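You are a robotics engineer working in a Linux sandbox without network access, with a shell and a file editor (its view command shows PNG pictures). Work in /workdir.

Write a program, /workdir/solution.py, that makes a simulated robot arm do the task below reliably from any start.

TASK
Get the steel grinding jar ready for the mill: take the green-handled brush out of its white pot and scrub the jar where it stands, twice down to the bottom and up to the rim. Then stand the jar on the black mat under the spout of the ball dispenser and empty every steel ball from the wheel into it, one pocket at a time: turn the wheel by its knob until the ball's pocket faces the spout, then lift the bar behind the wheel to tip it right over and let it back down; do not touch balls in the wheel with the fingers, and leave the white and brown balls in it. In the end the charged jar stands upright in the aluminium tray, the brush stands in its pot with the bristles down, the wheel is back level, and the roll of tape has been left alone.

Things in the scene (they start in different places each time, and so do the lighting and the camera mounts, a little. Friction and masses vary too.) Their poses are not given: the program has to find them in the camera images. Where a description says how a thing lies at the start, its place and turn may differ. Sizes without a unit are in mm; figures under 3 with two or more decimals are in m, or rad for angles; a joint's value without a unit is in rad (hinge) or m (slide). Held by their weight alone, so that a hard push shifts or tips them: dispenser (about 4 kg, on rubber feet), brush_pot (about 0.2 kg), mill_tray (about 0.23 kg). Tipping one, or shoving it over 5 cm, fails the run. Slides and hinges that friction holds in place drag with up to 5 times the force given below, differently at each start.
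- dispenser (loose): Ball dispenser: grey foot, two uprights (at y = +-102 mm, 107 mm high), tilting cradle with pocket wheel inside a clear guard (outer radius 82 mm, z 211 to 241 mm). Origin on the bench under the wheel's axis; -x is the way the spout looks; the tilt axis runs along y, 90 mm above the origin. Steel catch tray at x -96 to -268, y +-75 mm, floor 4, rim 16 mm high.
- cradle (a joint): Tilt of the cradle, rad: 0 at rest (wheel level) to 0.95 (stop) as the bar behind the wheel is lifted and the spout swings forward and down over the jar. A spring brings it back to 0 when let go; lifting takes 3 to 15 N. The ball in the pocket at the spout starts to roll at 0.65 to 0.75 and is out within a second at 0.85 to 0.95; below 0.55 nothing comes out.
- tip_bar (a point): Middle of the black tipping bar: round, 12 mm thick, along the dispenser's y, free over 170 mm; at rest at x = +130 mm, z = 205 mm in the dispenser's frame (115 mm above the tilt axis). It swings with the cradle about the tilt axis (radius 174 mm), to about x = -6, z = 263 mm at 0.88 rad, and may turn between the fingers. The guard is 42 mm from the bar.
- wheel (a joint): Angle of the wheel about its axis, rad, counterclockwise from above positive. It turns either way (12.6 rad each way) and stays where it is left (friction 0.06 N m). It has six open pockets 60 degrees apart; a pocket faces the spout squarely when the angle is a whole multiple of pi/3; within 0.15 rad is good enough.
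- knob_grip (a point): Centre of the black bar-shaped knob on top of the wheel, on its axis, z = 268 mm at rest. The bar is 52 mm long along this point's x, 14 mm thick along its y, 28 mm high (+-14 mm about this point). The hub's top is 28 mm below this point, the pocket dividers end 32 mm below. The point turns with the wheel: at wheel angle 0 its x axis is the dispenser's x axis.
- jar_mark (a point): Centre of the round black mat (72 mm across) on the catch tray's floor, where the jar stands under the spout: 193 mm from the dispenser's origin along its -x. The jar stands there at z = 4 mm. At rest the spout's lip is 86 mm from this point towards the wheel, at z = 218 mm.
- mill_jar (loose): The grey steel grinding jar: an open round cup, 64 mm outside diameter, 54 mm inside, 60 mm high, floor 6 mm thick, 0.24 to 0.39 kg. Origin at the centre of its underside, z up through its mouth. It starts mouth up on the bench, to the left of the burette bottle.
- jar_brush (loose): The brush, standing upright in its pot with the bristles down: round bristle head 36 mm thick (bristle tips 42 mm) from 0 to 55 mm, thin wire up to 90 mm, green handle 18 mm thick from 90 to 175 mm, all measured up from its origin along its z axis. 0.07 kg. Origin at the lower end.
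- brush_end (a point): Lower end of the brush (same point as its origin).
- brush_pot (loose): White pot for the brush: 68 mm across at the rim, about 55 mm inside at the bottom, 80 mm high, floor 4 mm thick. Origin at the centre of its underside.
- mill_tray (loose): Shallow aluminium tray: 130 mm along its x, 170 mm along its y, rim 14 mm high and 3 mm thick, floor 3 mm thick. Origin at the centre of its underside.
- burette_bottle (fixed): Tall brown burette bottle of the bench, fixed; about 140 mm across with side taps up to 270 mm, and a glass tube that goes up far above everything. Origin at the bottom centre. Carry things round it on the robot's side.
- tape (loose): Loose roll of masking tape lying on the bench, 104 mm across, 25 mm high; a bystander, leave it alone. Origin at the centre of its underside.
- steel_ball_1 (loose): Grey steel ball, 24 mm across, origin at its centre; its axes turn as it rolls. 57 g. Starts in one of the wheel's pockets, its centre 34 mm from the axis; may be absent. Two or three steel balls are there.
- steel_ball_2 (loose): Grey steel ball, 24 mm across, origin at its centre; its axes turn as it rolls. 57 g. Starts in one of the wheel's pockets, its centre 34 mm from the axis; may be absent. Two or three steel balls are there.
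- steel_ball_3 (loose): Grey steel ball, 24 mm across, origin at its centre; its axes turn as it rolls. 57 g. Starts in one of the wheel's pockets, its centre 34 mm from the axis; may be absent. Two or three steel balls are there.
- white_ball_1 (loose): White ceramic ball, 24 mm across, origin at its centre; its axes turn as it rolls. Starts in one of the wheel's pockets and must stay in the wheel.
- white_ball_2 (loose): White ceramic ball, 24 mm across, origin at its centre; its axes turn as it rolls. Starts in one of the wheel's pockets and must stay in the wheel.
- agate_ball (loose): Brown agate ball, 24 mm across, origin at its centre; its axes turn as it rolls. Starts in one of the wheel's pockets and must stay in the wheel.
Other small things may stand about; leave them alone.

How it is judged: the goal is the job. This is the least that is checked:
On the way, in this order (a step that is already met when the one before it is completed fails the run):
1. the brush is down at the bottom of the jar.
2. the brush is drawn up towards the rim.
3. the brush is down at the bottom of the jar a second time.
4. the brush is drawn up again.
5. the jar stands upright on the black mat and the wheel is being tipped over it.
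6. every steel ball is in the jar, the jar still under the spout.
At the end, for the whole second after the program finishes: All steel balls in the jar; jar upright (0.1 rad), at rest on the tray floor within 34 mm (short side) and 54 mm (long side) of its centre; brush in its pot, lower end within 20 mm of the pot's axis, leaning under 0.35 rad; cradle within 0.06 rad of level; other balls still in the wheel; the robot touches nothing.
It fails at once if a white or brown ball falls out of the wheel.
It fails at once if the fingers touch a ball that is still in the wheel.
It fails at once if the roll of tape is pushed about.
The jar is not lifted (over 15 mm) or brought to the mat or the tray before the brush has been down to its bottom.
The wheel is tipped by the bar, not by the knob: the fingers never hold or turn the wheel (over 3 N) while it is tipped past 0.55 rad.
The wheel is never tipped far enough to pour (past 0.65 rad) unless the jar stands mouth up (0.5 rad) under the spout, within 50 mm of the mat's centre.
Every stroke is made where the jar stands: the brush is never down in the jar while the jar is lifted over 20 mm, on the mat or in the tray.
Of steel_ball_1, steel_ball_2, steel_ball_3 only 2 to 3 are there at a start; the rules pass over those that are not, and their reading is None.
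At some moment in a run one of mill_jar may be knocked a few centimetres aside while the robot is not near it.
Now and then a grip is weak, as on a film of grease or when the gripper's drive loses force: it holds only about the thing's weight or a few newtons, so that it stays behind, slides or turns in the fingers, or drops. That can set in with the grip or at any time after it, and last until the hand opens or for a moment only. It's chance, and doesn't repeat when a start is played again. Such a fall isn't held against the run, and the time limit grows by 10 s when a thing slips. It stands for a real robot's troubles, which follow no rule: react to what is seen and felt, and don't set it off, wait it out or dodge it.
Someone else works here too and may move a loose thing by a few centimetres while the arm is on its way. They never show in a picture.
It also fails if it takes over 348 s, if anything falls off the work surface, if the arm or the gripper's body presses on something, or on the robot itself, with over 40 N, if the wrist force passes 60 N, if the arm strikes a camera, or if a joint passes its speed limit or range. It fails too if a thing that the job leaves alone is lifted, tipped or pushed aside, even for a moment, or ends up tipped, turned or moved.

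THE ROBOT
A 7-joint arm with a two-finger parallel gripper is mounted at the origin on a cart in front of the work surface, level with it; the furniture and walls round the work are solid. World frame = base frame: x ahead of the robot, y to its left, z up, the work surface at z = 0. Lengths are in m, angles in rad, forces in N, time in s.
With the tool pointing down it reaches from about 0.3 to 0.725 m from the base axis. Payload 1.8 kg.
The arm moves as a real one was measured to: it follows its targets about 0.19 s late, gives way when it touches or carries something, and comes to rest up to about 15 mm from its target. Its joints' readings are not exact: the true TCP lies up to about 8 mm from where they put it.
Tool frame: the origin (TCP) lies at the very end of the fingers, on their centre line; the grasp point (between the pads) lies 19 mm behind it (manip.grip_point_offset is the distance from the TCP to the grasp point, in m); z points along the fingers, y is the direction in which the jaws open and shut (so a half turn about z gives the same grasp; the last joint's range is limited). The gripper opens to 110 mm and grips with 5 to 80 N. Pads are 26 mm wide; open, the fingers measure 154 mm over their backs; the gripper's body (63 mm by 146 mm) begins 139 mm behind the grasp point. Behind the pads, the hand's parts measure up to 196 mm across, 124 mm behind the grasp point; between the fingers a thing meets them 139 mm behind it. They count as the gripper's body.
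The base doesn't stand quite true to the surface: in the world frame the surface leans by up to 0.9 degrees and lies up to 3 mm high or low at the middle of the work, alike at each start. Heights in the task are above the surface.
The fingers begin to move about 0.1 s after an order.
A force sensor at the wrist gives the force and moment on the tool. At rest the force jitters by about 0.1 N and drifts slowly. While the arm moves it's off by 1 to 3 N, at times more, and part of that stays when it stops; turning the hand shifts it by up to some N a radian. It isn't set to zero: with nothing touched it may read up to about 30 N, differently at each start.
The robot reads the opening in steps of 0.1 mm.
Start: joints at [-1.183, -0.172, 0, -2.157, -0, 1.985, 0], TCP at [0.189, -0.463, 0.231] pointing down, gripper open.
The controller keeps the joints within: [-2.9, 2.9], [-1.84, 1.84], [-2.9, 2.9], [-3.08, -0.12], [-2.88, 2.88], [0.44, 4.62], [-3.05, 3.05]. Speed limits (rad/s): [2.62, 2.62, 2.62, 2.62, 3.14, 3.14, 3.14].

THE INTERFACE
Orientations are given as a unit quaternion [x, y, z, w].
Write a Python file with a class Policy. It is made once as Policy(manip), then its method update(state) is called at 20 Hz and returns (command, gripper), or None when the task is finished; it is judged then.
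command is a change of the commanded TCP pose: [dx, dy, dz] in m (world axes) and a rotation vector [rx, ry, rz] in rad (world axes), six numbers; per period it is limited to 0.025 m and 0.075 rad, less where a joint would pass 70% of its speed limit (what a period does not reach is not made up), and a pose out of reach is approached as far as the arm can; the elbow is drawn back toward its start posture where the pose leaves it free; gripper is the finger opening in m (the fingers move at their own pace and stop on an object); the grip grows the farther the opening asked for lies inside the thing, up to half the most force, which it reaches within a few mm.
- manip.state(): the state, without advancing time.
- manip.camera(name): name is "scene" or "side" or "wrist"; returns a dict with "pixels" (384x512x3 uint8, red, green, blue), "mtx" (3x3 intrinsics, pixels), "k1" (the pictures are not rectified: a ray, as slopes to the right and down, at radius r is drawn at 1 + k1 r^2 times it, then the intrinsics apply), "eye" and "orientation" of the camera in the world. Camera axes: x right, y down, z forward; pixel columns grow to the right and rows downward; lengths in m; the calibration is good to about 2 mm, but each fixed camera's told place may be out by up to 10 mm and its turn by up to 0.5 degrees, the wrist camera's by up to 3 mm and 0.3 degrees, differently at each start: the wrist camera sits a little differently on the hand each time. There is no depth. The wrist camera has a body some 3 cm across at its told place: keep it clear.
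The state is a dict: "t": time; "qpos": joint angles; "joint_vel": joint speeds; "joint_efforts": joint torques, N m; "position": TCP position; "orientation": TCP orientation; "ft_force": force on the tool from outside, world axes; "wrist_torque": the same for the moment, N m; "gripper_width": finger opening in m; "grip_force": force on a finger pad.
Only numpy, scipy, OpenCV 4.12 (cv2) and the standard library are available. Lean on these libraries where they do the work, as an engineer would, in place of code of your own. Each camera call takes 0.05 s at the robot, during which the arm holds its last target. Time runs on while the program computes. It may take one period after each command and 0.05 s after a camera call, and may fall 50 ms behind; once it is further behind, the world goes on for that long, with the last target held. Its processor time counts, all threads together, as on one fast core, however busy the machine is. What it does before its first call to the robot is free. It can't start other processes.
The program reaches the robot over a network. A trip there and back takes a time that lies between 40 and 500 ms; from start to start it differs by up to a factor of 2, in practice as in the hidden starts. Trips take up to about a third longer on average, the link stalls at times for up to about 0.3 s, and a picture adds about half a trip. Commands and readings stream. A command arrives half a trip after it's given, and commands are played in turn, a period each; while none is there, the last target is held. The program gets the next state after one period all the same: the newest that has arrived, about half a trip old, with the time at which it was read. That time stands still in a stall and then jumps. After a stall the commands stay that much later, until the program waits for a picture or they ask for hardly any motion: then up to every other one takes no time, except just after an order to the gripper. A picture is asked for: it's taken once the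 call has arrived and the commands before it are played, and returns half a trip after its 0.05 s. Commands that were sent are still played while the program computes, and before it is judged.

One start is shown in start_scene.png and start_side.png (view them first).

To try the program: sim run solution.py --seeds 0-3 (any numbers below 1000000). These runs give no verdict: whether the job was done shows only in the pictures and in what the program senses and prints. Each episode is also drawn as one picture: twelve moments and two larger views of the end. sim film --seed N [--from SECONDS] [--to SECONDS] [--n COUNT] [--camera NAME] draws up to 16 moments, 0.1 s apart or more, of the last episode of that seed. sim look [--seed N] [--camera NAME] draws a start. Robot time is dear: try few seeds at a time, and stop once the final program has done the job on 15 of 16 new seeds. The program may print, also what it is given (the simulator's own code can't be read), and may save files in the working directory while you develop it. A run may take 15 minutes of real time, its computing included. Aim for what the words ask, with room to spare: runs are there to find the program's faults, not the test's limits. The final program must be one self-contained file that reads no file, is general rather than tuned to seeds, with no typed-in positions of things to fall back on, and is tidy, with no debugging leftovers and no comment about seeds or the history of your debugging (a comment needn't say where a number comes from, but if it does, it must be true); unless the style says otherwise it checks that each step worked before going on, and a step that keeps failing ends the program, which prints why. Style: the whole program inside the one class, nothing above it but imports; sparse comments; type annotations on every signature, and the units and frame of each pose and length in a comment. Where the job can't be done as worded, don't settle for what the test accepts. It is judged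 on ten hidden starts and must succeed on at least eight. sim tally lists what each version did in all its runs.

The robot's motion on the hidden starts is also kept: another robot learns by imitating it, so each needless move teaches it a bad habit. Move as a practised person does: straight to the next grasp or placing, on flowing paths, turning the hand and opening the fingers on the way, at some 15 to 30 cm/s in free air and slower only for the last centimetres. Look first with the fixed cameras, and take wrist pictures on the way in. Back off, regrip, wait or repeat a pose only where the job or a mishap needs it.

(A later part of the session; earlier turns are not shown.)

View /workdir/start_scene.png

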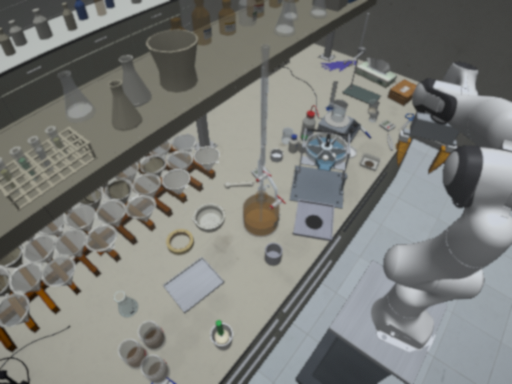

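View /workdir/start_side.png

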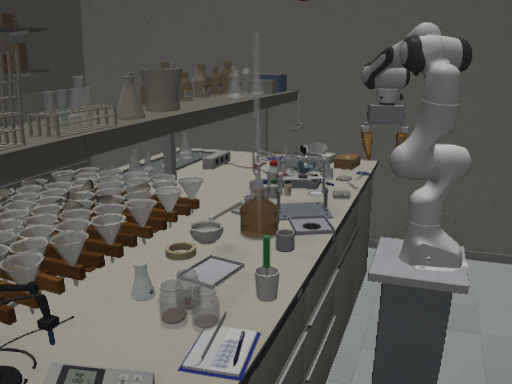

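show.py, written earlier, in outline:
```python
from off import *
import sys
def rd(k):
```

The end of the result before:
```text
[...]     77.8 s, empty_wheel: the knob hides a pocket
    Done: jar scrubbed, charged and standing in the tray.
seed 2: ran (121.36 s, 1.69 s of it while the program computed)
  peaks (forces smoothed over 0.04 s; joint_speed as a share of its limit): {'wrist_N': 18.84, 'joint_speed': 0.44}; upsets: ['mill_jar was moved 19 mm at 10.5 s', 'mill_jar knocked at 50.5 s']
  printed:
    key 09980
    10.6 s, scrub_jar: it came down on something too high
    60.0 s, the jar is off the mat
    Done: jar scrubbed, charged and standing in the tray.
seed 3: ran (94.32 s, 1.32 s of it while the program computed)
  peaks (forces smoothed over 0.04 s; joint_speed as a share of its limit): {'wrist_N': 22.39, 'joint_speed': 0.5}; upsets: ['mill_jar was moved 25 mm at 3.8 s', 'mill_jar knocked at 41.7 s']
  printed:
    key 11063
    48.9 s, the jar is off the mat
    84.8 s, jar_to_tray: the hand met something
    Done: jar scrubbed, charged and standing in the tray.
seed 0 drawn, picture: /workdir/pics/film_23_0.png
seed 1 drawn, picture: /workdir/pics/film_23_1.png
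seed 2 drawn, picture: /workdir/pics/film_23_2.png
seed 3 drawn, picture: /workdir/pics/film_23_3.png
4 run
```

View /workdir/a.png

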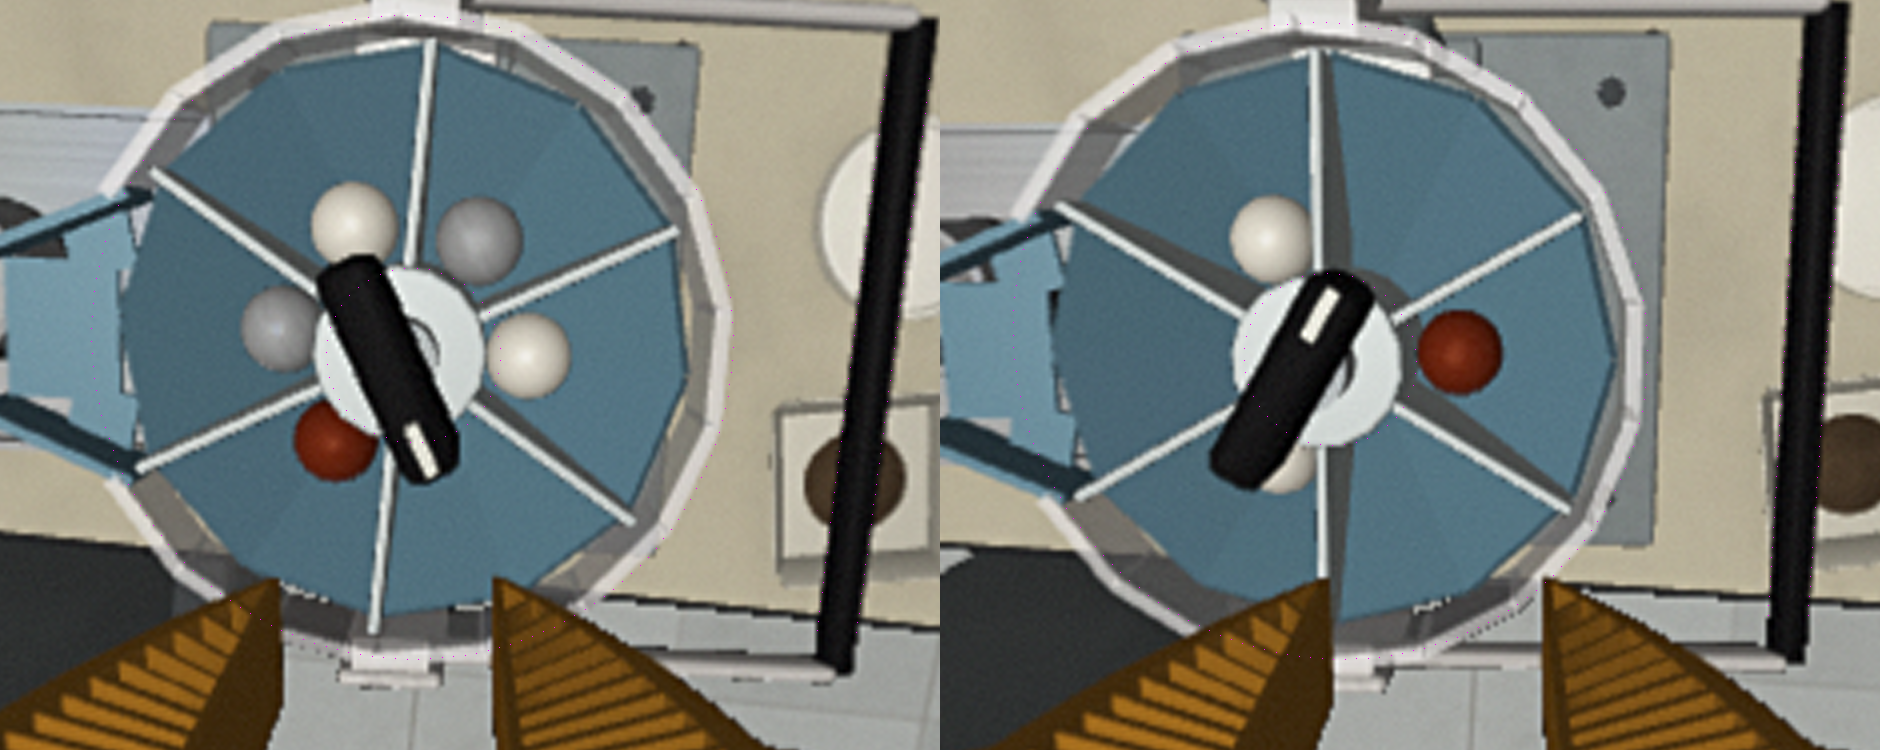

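```bash
cd /workdir; for k in 12368 09980 11063; do python3 show.py $k steps | awk '$1>33 && $1<61' | cut -c1-58 | grep -E "tip_wheel/(move|grip|pour |pour/|release)|turn_wheel/grip" | awk '{printf "%s %s; ",$1,$2}' | sed 's/empty_wheel\///g'; echo; python3 show.py $k txt | grep changed | tr '\n' ';'; echo; done; python3 show.py 11063 log 83.5 86 3;  python3 show.py 09980 log 8.5 11 3
python3 -c "
from show import *
p=mk(); ims=[]
for k,ts in (('10577',(85.0,87,60)),('12368',(50.6,77.8,54,93,104)),('09980',(60,63.5,110,121)),('11063',(48.9,52,82,94))):
    L,P,T=rd(k)
    for t in ts:
        c=min([c for c in P if c['name']=='wrist'],key=lambda c:abs(c['t']-t)); im=up(c['pixels'][40:300,80:400],1.5); cv2.putText(im,'%s %.1f'%(k,c['t']),(5,18),0,.6,(255,0,0),2); ims.append(im)
save('a.png',grid(ims,4))"
```

View /workdir/a.png

```text
35.46 tip_wheel/move; 37.82 tip_wheel/grip; 38.27 tip_wheel/pour/move; 40.01 tip_wheel/pour; 41.66 tip_wheel/move; 43.36 tip_wheel/release; 47.53 turn_wheel/grip; 
38.3 changed 0 0.02;65.8 changed 0 0.02;82.5 changed 0 0.02;
40.63 turn_wheel/grip; 43.73 tip_wheel/move; 46.23 tip_wheel/grip; 46.73 tip_wheel/pour/move; 48.52 tip_wheel/pour; 50.12 tip_wheel/move; 51.82 tip_wheel/release; 55.12 turn_wheel/grip; 
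46.7 changed 0 0.02;74.7 changed 0 0.01;84.2 changed 0 0.01;99.4 changed 0 0.01;
33.53 tip_wheel/move; 35.87 tip_wheel/grip; 36.32 tip_wheel/pour/move; 38.06 tip_wheel/pour; 39.75 tip_wheel/move; 41.46 tip_wheel/release; 45.72 turn_wheel/grip; 
36.3 changed 0 0.02;64.1 changed 0 0.06;
83.54 carry_jar/move [ 0.384 -0.158  0.081  2.025  0.   ] err [  2.4 -18.  -41.7] trim [-1. -3.  0.] F [-0.4 -1.1 -5. ] w 62.1 g 40.0
83.69 carry_jar/move [ 0.383 -0.131  0.082  2.024  0.   ] err [  2.7 -44.9 -33.3] trim [-1. -3.  0.] F [-0.7 -1.  -4.6] w 62.1 g 40.0
83.83 carry_jar/move [ 0.383 -0.101  0.082  2.023  0.   ] err [  3.1 -74.2 -22.4] trim [-1. -2.  0.] F [-1.3 -2.4 -4.6] w 62.1 g 40.0
83.89 carry_jar/move [ 0.382 -0.071  0.081  2.023  0.   ] err [   3.5 -102.3  -18.2] trim [-1. -2.  0.] F [-1.  -1.8 -4.3] w 62.1 g 40.0
84.13 carry_jar/move [ 0.382 -0.041  0.081  2.022  0.   ] err [   7.5 -102.1   -9.6] trim [-1. -2.  0.] F [-0.5 -1.7 -4.6] w 62.1 g 40.0
84.29 carry_jar/move [ 0.383 -0.011  0.081  2.021  0.   ] err [   6.6 -100.   -10.2] trim [-1. -2.  0.] F [-0.  -0.3 -4.7] w 62.1 g 40.0
84.44 carry_jar/move [0.387 0.019 0.081 2.02  0.   ] err [   0.9 -105.6  -10.8] trim [-0. -1.  0.] F [-0.2 -1.2 -4.8] w 62.1 g 40.0
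84.58 carry_jar/move [0.395 0.047 0.08  2.019 0.   ] err [  -7.7 -108.1  -10.8] trim [-0. -1.  0.] F [-1.3 -1.2 -5.5] w 62.1 g 40.0
84.74 carry_jar/move [0.408 0.074 0.08  2.018 0.   ] err [ -19.4 -102.2  -10.2] trim [-0. -1.  0.] F [-0.7 -1.7 -4.9] w 62.1 g 40.0
84.89 move [ 0.388 -0.021  0.073  2.018  0.   ] err [-4.2 18.3 -4.4] trim [0. 0. 0.] F [-0.2 -2.3 -4.6] w 62.1 g 40.0
85.04 move [ 0.388 -0.021  0.082  2.018  0.   ] err [ -0.3  49.  -10.5] trim [0. 0. 0.] F [-1.6 -0.8 -4.6] w 62.1 g 40.0
85.19 move [ 0.388 -0.021  0.094  2.018  0.   ] err [  7.8  76.6 -18.9] trim [0. 0. 0.] F [ 0.4  4.7 -3.7] w 62.1 g 40.0
85.34 move [ 0.388 -0.021  0.104  2.018  0.   ] err [  8.1  62.  -31. ] trim [-0. -2.  0.] F [ 1.3  6.1 -4.6] w 62.1 g 40.0
85.49 move [ 0.388 -0.021  0.109  2.018  0.   ] err [  4.   17.3 -38.5] trim [-1. -4.  0.] F [-5.3 14.3 -4.3] w 62.1 g 40.0
85.64 carry_jar/move [ 0.388 -0.021  0.109  2.018  0.   ] err [ -1.8  15.3 -37. ] trim [-0. -5.  0.] F [-0.8  7.5 -8.6] w 62.1 g 40.0
85.79 carry_jar/move [ 0.388 -0.021  0.104  2.018  0.   ] err [ -3.5  11.9 -24.6] trim [ 0. -7.  0.] F [-4.4  1.9 -6.1] w 62.1 g 40.0
85.93 carry_jar/move [ 0.388 -0.021  0.094  2.018  0.   ] err [-2.4  4.2 -4.3] trim [ 1. -8.  0.] F [-1.7 -0.9 -4.2] w 62.1 g 40.0
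8.50 carry_brush/move [ 0.434  0.081  0.232  2.217 -0.032] err [ 7.1 45.7 12.8] trim [-1. -1.  0.] F [-0.4 -1.2 -0.7] w 15.2 g 40.0
8.65 aim_brush/move [ 0.434  0.081  0.229  2.217 -0.032] err [ 4.7 14.8 11.4] trim [-1. -1.  0.] F [-0.5 -1.5 -0.5] w 15.2 g 40.0
8.97 aim_brush/move [ 0.434  0.076  0.226  2.217 -0.03 ] err [-1.1  4.8  3.1] trim [-1. -1.  0.] F [-1.1  0.2 -1.2] w 15.2 g 40.0
9.12 aim_brush/move [ 0.434  0.07   0.219  2.217 -0.028] err [-1.6 11.9  8.4] trim [ 1. -1.  0.] F [-0.9  0.5 -0.2] w 15.2 g 40.0
9.27 aim_brush/move [ 0.435  0.067  0.213  2.217 -0.026] err [-0.8 13.7 13.2] trim [ 1. -2.  0.] F [-0.8  0.6 -0.6] w 15.2 g 40.0
9.41 aim_brush/move [ 0.435  0.067  0.207  2.217 -0.026] err [ 0.2  8.8 14.8] trim [ 1. -2.  0.] F [-0.9  0.7 -0.2] w 15.2 g 40.0
9.57 aim_brush/move [ 0.435  0.067  0.201  2.217 -0.026] err [ 0.3  3.1 13.9] trim [ 2. -2.  0.] F [-0.5 -0.2 -0.7] w 15.2 g 40.0
9.62 aim_brush/move [ 0.435  0.067  0.198  2.217 -0.026] err [ 0.   2.1 15. ] trim [ 2. -3.  0.] F [-1.  -0.2 -0.8] w 15.2 g 40.0
9.87 lower_brush/touch_down/move [ 0.435  0.067  0.197  2.217 -0.026] err [-0.9  1.   7.6] trim [ 3. -3.  0.] F [-1.1  0.4 -1. ] w 15.2 g 40.0
10.02 lower_brush/touch_down/move [ 0.435  0.067  0.192  2.217 -0.026] err [-0.7  0.7 10.1] trim [ 4. -4.  0.] F [-1.2  0.4 -0.4] w 15.2 g 40.0
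10.17 lower_brush/touch_down/move [ 0.435  0.067  0.182  2.217 -0.026] err [-0.2 -0.2 18.7] trim [ 4. -3.  0.] F [-0.9  0.2 -0.6] w 15.2 g 40.0
10.32 lower_brush/touch_down/move [ 0.435  0.067  0.17   2.217 -0.026] err [ 1.  -1.3 28.6] trim [ 4. -3.  0.] F [-0.8  0.2 -0.6] w 15.2 g 40.0
10.47 lower_brush/touch_down/move [ 0.435  0.067  0.158  2.217 -0.026] err [ 2.4 -2.1 34.5] trim [ 3. -3.  0.] F [-1.3  0.3 -0.2] w 15.2 g 40.0
10.62 move [ 0.44   0.064  0.186  2.217 -0.026] err [ 0.   0.  -0.6] trim [-0. -0.  0.] F [-1.2  0.7  5.8] w 15.2 g 40.0
10.77 move [ 0.44   0.064  0.191  2.217 -0.026] err [ 1.4 -0.1 -6.1] trim [-1. -0.  0.] F [-2.9 -0.9 16.2] w 15.2 g 40.0
10.91 move [ 0.44   0.064  0.201  2.217 -0.026] err [  2.9  -1.  -16.4] trim [-2. -0.  0.] F [-2.1 -0.3  7.8] w 15.2 g 40.0
```

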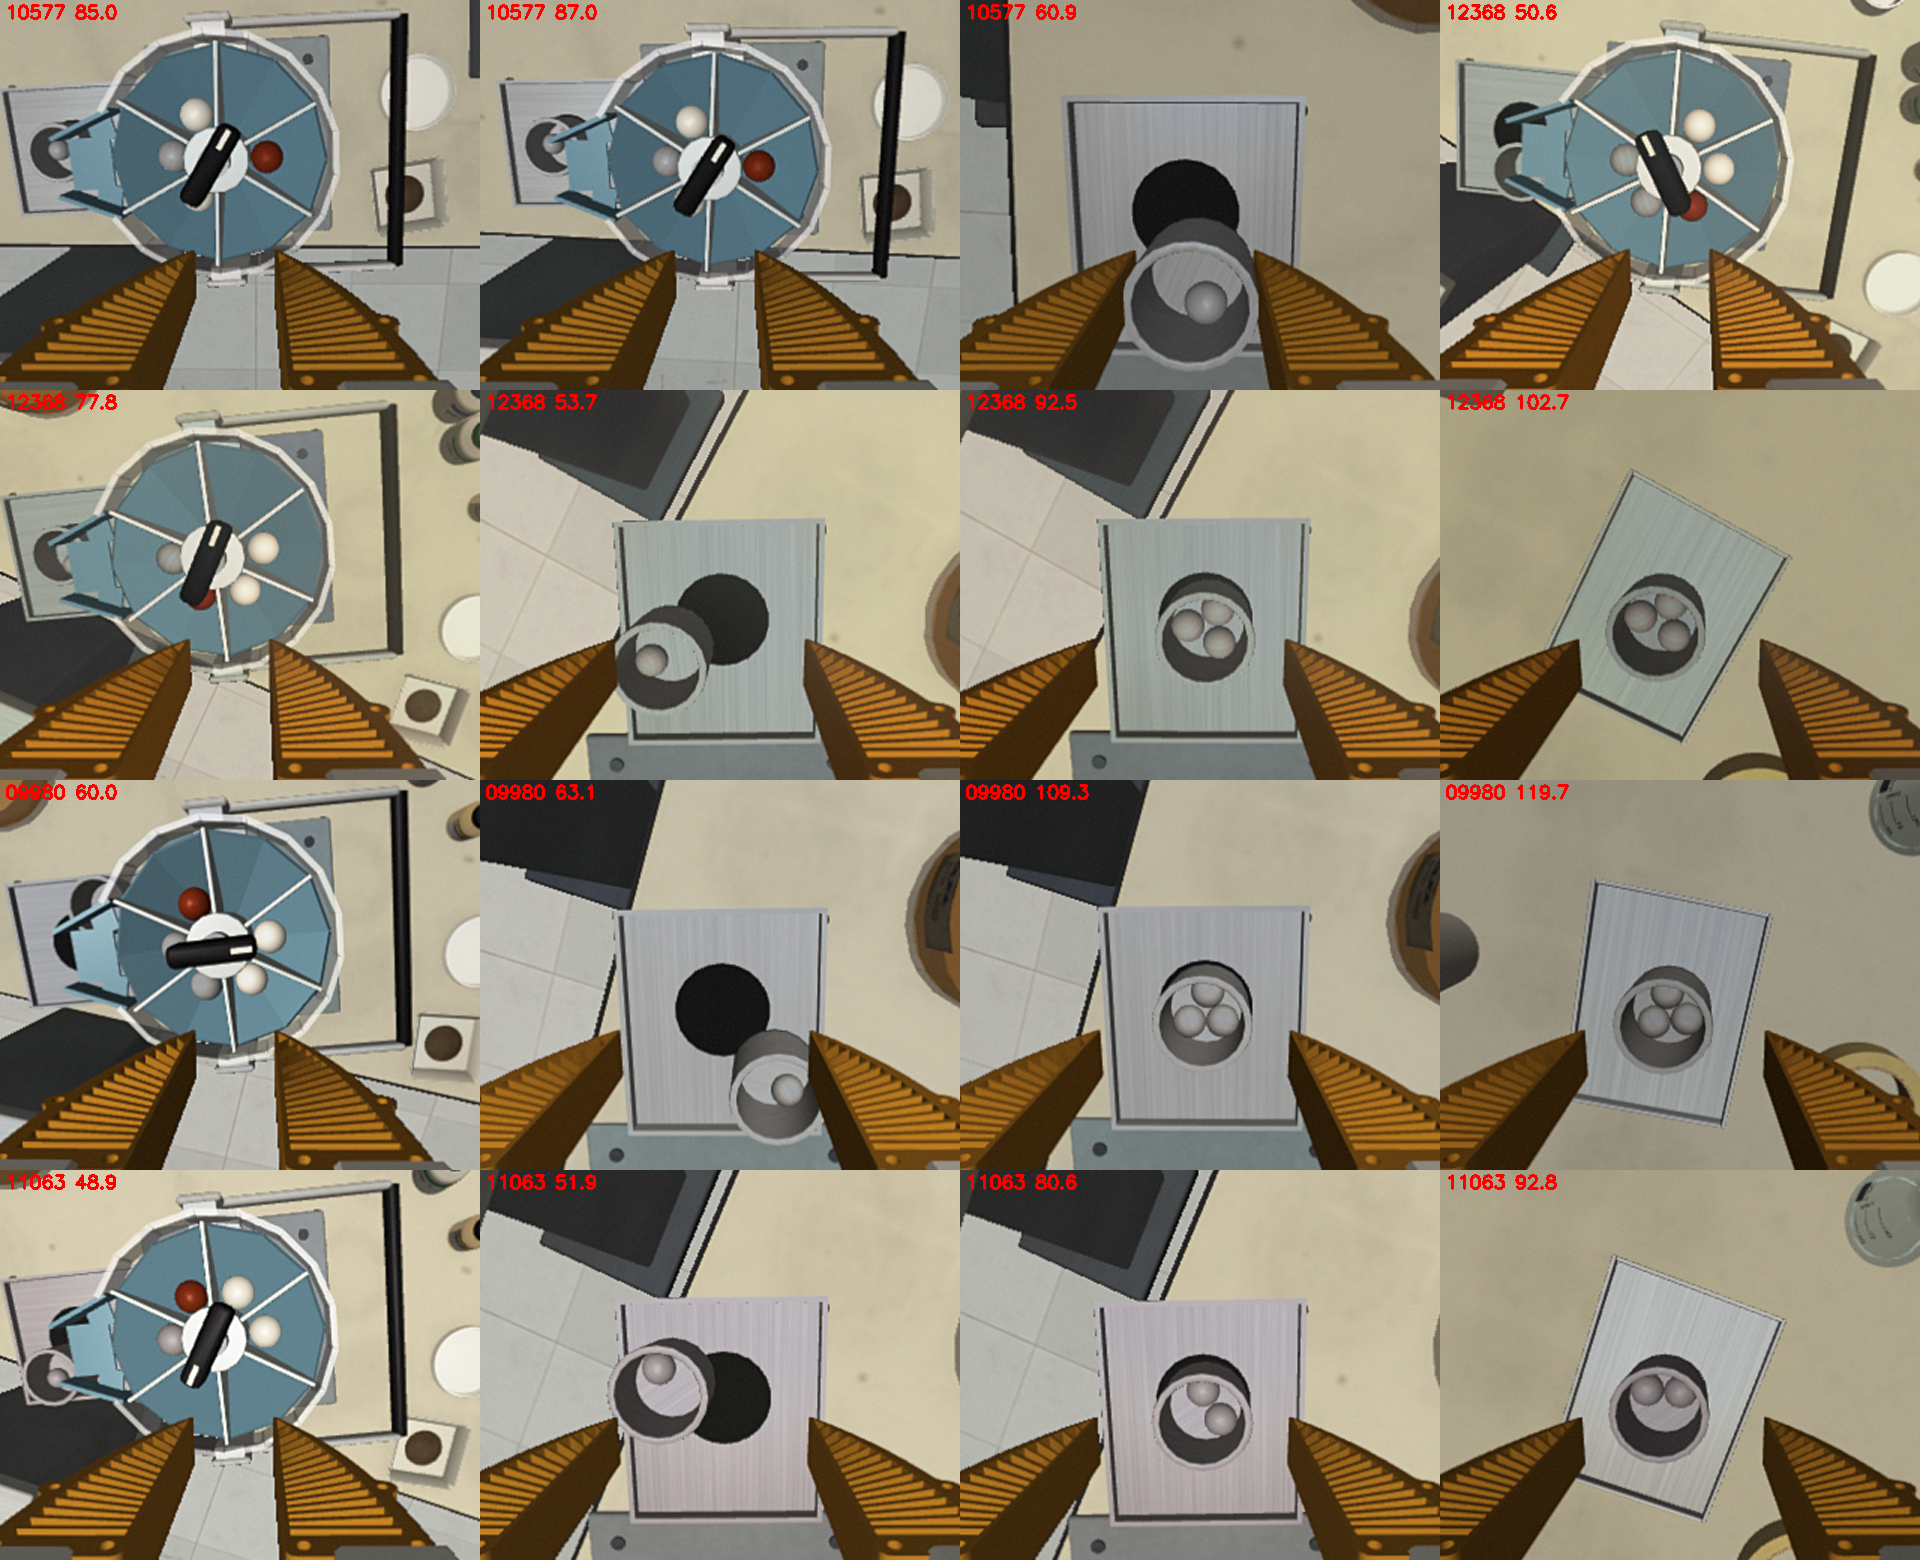

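```bash
cd /workdir; sim film --seed 3 --from 37.2 --to 39.45 --n 16 --camera side; cat > tl.py <<'E'
from show import *
L,P,T=rd(sys.argv[1]); a,b=map(float,sys.argv[2:4]); p=mk()
c=[c for c in P if c['t']<a and any(n=='wheel' for n,_ in c['fits'])][-1]
p.dispenser=[r for n,r in c['fits'] if n=='cradle'][-1].copy(); p.dispenser[:2]=[r for n,r in c['fits'] if n=='wheel'][-1][:2]
o=[]
for st,tg,*_ in [l for l in L if a<=l[0]['t']<=b][::3]:
    p.state=st; x=p.tilt(); p.state={'position':tg[:3]}; o.append('%.2f %.2f/%.2f'%(st['t'],x,p.tilt()))
print(' | '.join(o))
E
python3 tl.py 11063 36 42
```

```text
picture: /workdir/pics/part_0_3.png
36.02 0.01/0.00 | 36.16 0.01/0.00 | 36.32 0.02/0.01 | 36.65 0.02/0.06 | 36.81 0.02/0.17 | 36.94 0.02/0.30 | 37.11 0.06/0.43 | 37.26 0.15/0.56 | 37.41 0.27/0.66 | 37.56 0.40/0.75 | 37.71 0.51/0.84 | 37.85 0.61/0.90 | 38.00 0.69/0.92 | 38.16 0.77/0.92 | 38.30 0.81/0.92 | 38.45 0.83/0.94 | 38.60 0.84/0.96 | 38.76 0.85/0.98 | 38.91 0.87/0.99 | 39.06 0.89/1.00 | 39.21 0.90/1.00 | 39.36 0.91/1.00 | 39.51 0.91/0.99 | 39.66 0.91/0.99 | 39.81 0.91/0.97 | 39.96 0.91/0.89 | 40.11 0.91/0.77 | 40.26 0.90/0.64 | 40.40 0.83/0.51 | 40.56 0.71/0.38 | 40.71 0.59/0.25 | 40.86 0.46/0.14 | 41.01 0.33/0.06 | 41.15 0.21/0.02 | 41.31 0.11/0.02 | 41.46 0.05/0.02 | 41.61 0.02/0.02 | 41.76 0.02/0.02 | 41.91 0.02/0.09
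```

View /workdir/pics/part_0_3.png

```bash
cd /workdir; python3 tl.py 12368 39 43; python3 tl.py 09980 47.5 52; python3 tl.py 10577 34 41;  python3 show.py 11063 log 37 40.5 5; python3 show.py 11063 txt | grep "brush \[.*\] \[" | head -7;  python3 show.py 11063 txt | grep  "wrist jar" | head -8
```

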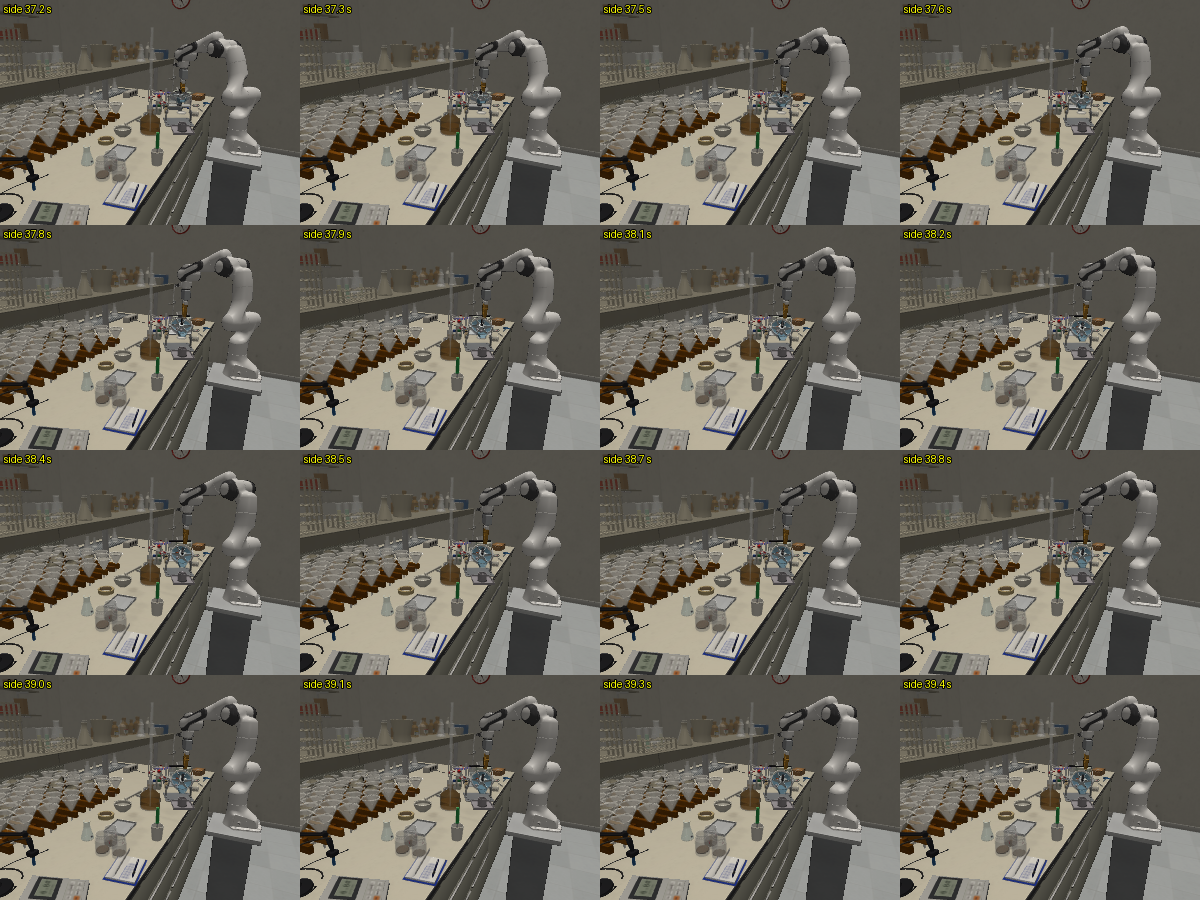

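```text
39.01 0.03/0.39 | 39.16 0.11/0.52 | 39.31 0.22/0.63 | 39.47 0.35/0.72 | 39.61 0.46/0.81 | 39.76 0.57/0.88 | 39.85 0.62/0.92 | 40.06 0.73/0.92 | 40.21 0.78/0.92 | 40.36 0.81/0.93 | 40.51 0.83/0.95 | 40.65 0.85/0.97 | 40.82 0.87/0.99 | 40.96 0.89/0.99 | 41.11 0.91/0.99 | 41.26 0.92/0.99 | 41.42 0.93/0.98 | 41.57 0.93/0.97 | 41.72 0.93/0.94 | 41.85 0.93/0.87 | 42.02 0.93/0.75 | 42.17 0.90/0.62 | 42.31 0.83/0.49 | 42.46 0.71/0.36 | 42.62 0.57/0.23 | 42.76 0.44/0.12 | 42.92 0.31/0.05
47.52 0.05/0.39 | 47.67 0.13/0.52 | 47.82 0.24/0.63 | 47.97 0.37/0.72 | 48.12 0.49/0.81 | 48.26 0.59/0.88 | 48.42 0.69/0.92 | 48.56 0.76/0.92 | 48.72 0.82/0.92 | 48.87 0.84/0.93 | 49.02 0.85/0.95 | 49.17 0.85/0.96 | 49.32 0.87/0.98 | 49.47 0.88/0.99 | 49.62 0.90/0.99 | 49.77 0.90/0.99 | 49.92 0.91/0.99 | 50.07 0.91/0.98 | 50.22 0.91/0.94 | 50.37 0.91/0.85 | 50.52 0.90/0.72 | 50.67 0.87/0.59 | 50.82 0.78/0.46 | 50.97 0.66/0.33 | 51.12 0.53/0.21 | 51.27 0.40/0.11 | 51.42 0.27/0.04 | 51.57 0.16/0.02 | 51.72 0.08/0.01 | 51.87 0.04/0.01
37.01 tip_wheel/pour/move [ 0.454 -0.443  0.218  0.455  0.   ] err [ 20.2 -39.  -32.9] trim [1. 0. 0.] F [-0.5 -3.8 -3.9] w 8.6 g 40.0
37.26 tip_wheel/pour/move [ 0.44  -0.413  0.232  0.455  0.   ] err [ 28.8 -55.4 -32.3] trim [1. 0. 0.] F [ 0.  -4.1 -6.6] w 8.6 g 40.0
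37.51 tip_wheel/pour/move [ 0.427 -0.388  0.238  0.455  0.   ] err [ 29.  -54.3 -17.8] trim [1. 0. 0.] F [ 0.3 -5.1 -4. ] w 8.6 g 40.0
37.76 tip_wheel/pour/move [ 0.417 -0.366  0.24   0.455  0.   ] err [ 26.3 -47.5  -5.3] trim [1. 0. 0.] F [ 0.4 -4.7 -3.2] w 8.6 g 40.0
38.00 tip_wheel/pour/move [ 0.412 -0.357  0.24   0.455  0.   ] err [ 20.6 -34.7   1. ] trim [1. 0. 0.] F [ 0.5 -5.1 -1.6] w 8.6 g 40.0
38.26 tip_wheel/pour [ 0.412 -0.357  0.24   0.455  0.   ] err [ 12.3 -17.    3.4] trim [1. 0. 0.] F [ 0.3 -3.8 -0.9] w 8.6 g 40.0
38.51 tip_wheel/pour [ 0.411 -0.354  0.239  0.455  0.   ] err [ 11.6 -15.3   4.1] trim [1. 0. 0.] F [ 0.1 -2.6  1. ] w 8.6 g 40.0
38.76 tip_wheel/pour [ 0.408 -0.348  0.239  0.455  0.   ] err [ 13.  -18.2   4.7] trim [1. 0. 0.] F [ 0.4 -2.7  1. ] w 8.6 g 40.0
39.01 tip_wheel/pour [ 0.407 -0.345  0.238  0.455  0.   ] err [ 12.2 -16.3   5.1] trim [1. 0. 0.] F [ 0.4 -3.5  1. ] w 8.6 g 40.0
39.24 tip_wheel/pour [ 0.406 -0.345  0.238  0.455  0.   ] err [ 10.9 -13.5   5. ] trim [1. 0. 0.] F [ 1.  -3.3  1. ] w 8.6 g 40.0
39.51 tip_wheel/pour [ 0.407 -0.346  0.238  0.455  0.   ] err [  9.7 -10.8   4.8] trim [1. 0. 0.] F [ 0.9 -3.   1. ] w 8.6 g 40.0
39.75 tip_wheel/move [ 0.408 -0.348  0.239  0.455  0.   ] err [ 8.5 -8.4  4.5] trim [1. 0. 0.] F [ 0.9 -3.1  1.1] w 8.6 g 40.0
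40.00 tip_wheel/move [ 0.417 -0.367  0.239  0.455  0.   ] err [-0.8 10.7  3.7] trim [1. 0. 0.] F [ 0.5 -3.   0.9] w 8.6 g 40.0
40.26 tip_wheel/move [ 0.433 -0.4    0.236  0.455  0.   ] err [-15.8  41.2   7.6] trim [1. 0. 0.] F [-0.4 -0.6 -0.2] w 8.6 g 40.0
40.50 tip_wheel/move [ 0.449 -0.432  0.224  0.455  0.   ] err [-21.1  51.2  18.6] trim [1. 0. 0.] F [-2.   1.1  2.2] w 8.6 g 40.0
4.3 #2 brush [0.3806 0.377  0.004 ] [-0.0177  0.0111  0.9998]
8.7 #3 brush [0.5051 0.1684 0.1061] [0.0037 0.011  0.9999]
11.8 #4 brush [0.5011 0.191  0.0036] [0.0042 0.0194 0.9998]
13.1 #5 brush [0.5015 0.1941 0.0545] [-0.02    0.004   0.9998]
16.9 #6 brush [0.3852 0.3653 0.1269] [-0.012   0.0098  0.9999]
20.5 #7 brush [ 0.384   0.3731 -0.0008] [0.008  0.0056 1.    ]
8.7 #3 wrist jar [0.5002 0.1915 0.     0.    ] score 0.50 moved [-13.3  15.4   0. ]
8.7 #3 wrist jar [0.5003 0.1907 0.     0.    ] score 0.59 moved [ 0.1 -0.8  0. ]
11.8 #4 wrist jar [0.4998 0.1928 0.     0.    ] score 0.41 moved [-0.5  2.1  0. ]
11.8 #4 wrist jar [0.4996 0.1927 0.     0.    ] score 0.49 moved [-0.2 -0.1  0. ]
23.3 #8 wrist jar [0.4994 0.1937 0.     0.    ] score 0.71 moved [-0.3  1.   0. ]
23.3 #8 wrist jar [0.4992 0.194  0.     0.    ] score 0.80 moved [-0.1  0.3  0. ]
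28.4 #9 wrist jar [ 0.3827 -0.1515  0.0484  0.    ] score 0.80 moved [ 1.   0.6 -2.5]
28.4 #9 wrist jar [ 0.3827 -0.1516  0.0482  0.    ] score 0.81 moved [1.  0.6 9.3]
Traceback (most recent call last):
  File "/workdir/tl.py", line 3, in <module>
    c=[c for c in P if c['t']<a and any(n=='wheel' for n,_ in c['fits'])][-1]
      ~~~~~~~~~~~~~~~~~~~~~~~~~~~~~~~~~~~~~~~~~~~~~~~~~~~~~~~~~~~~~~~~~~~^^^^
IndexError: list index out of range
```

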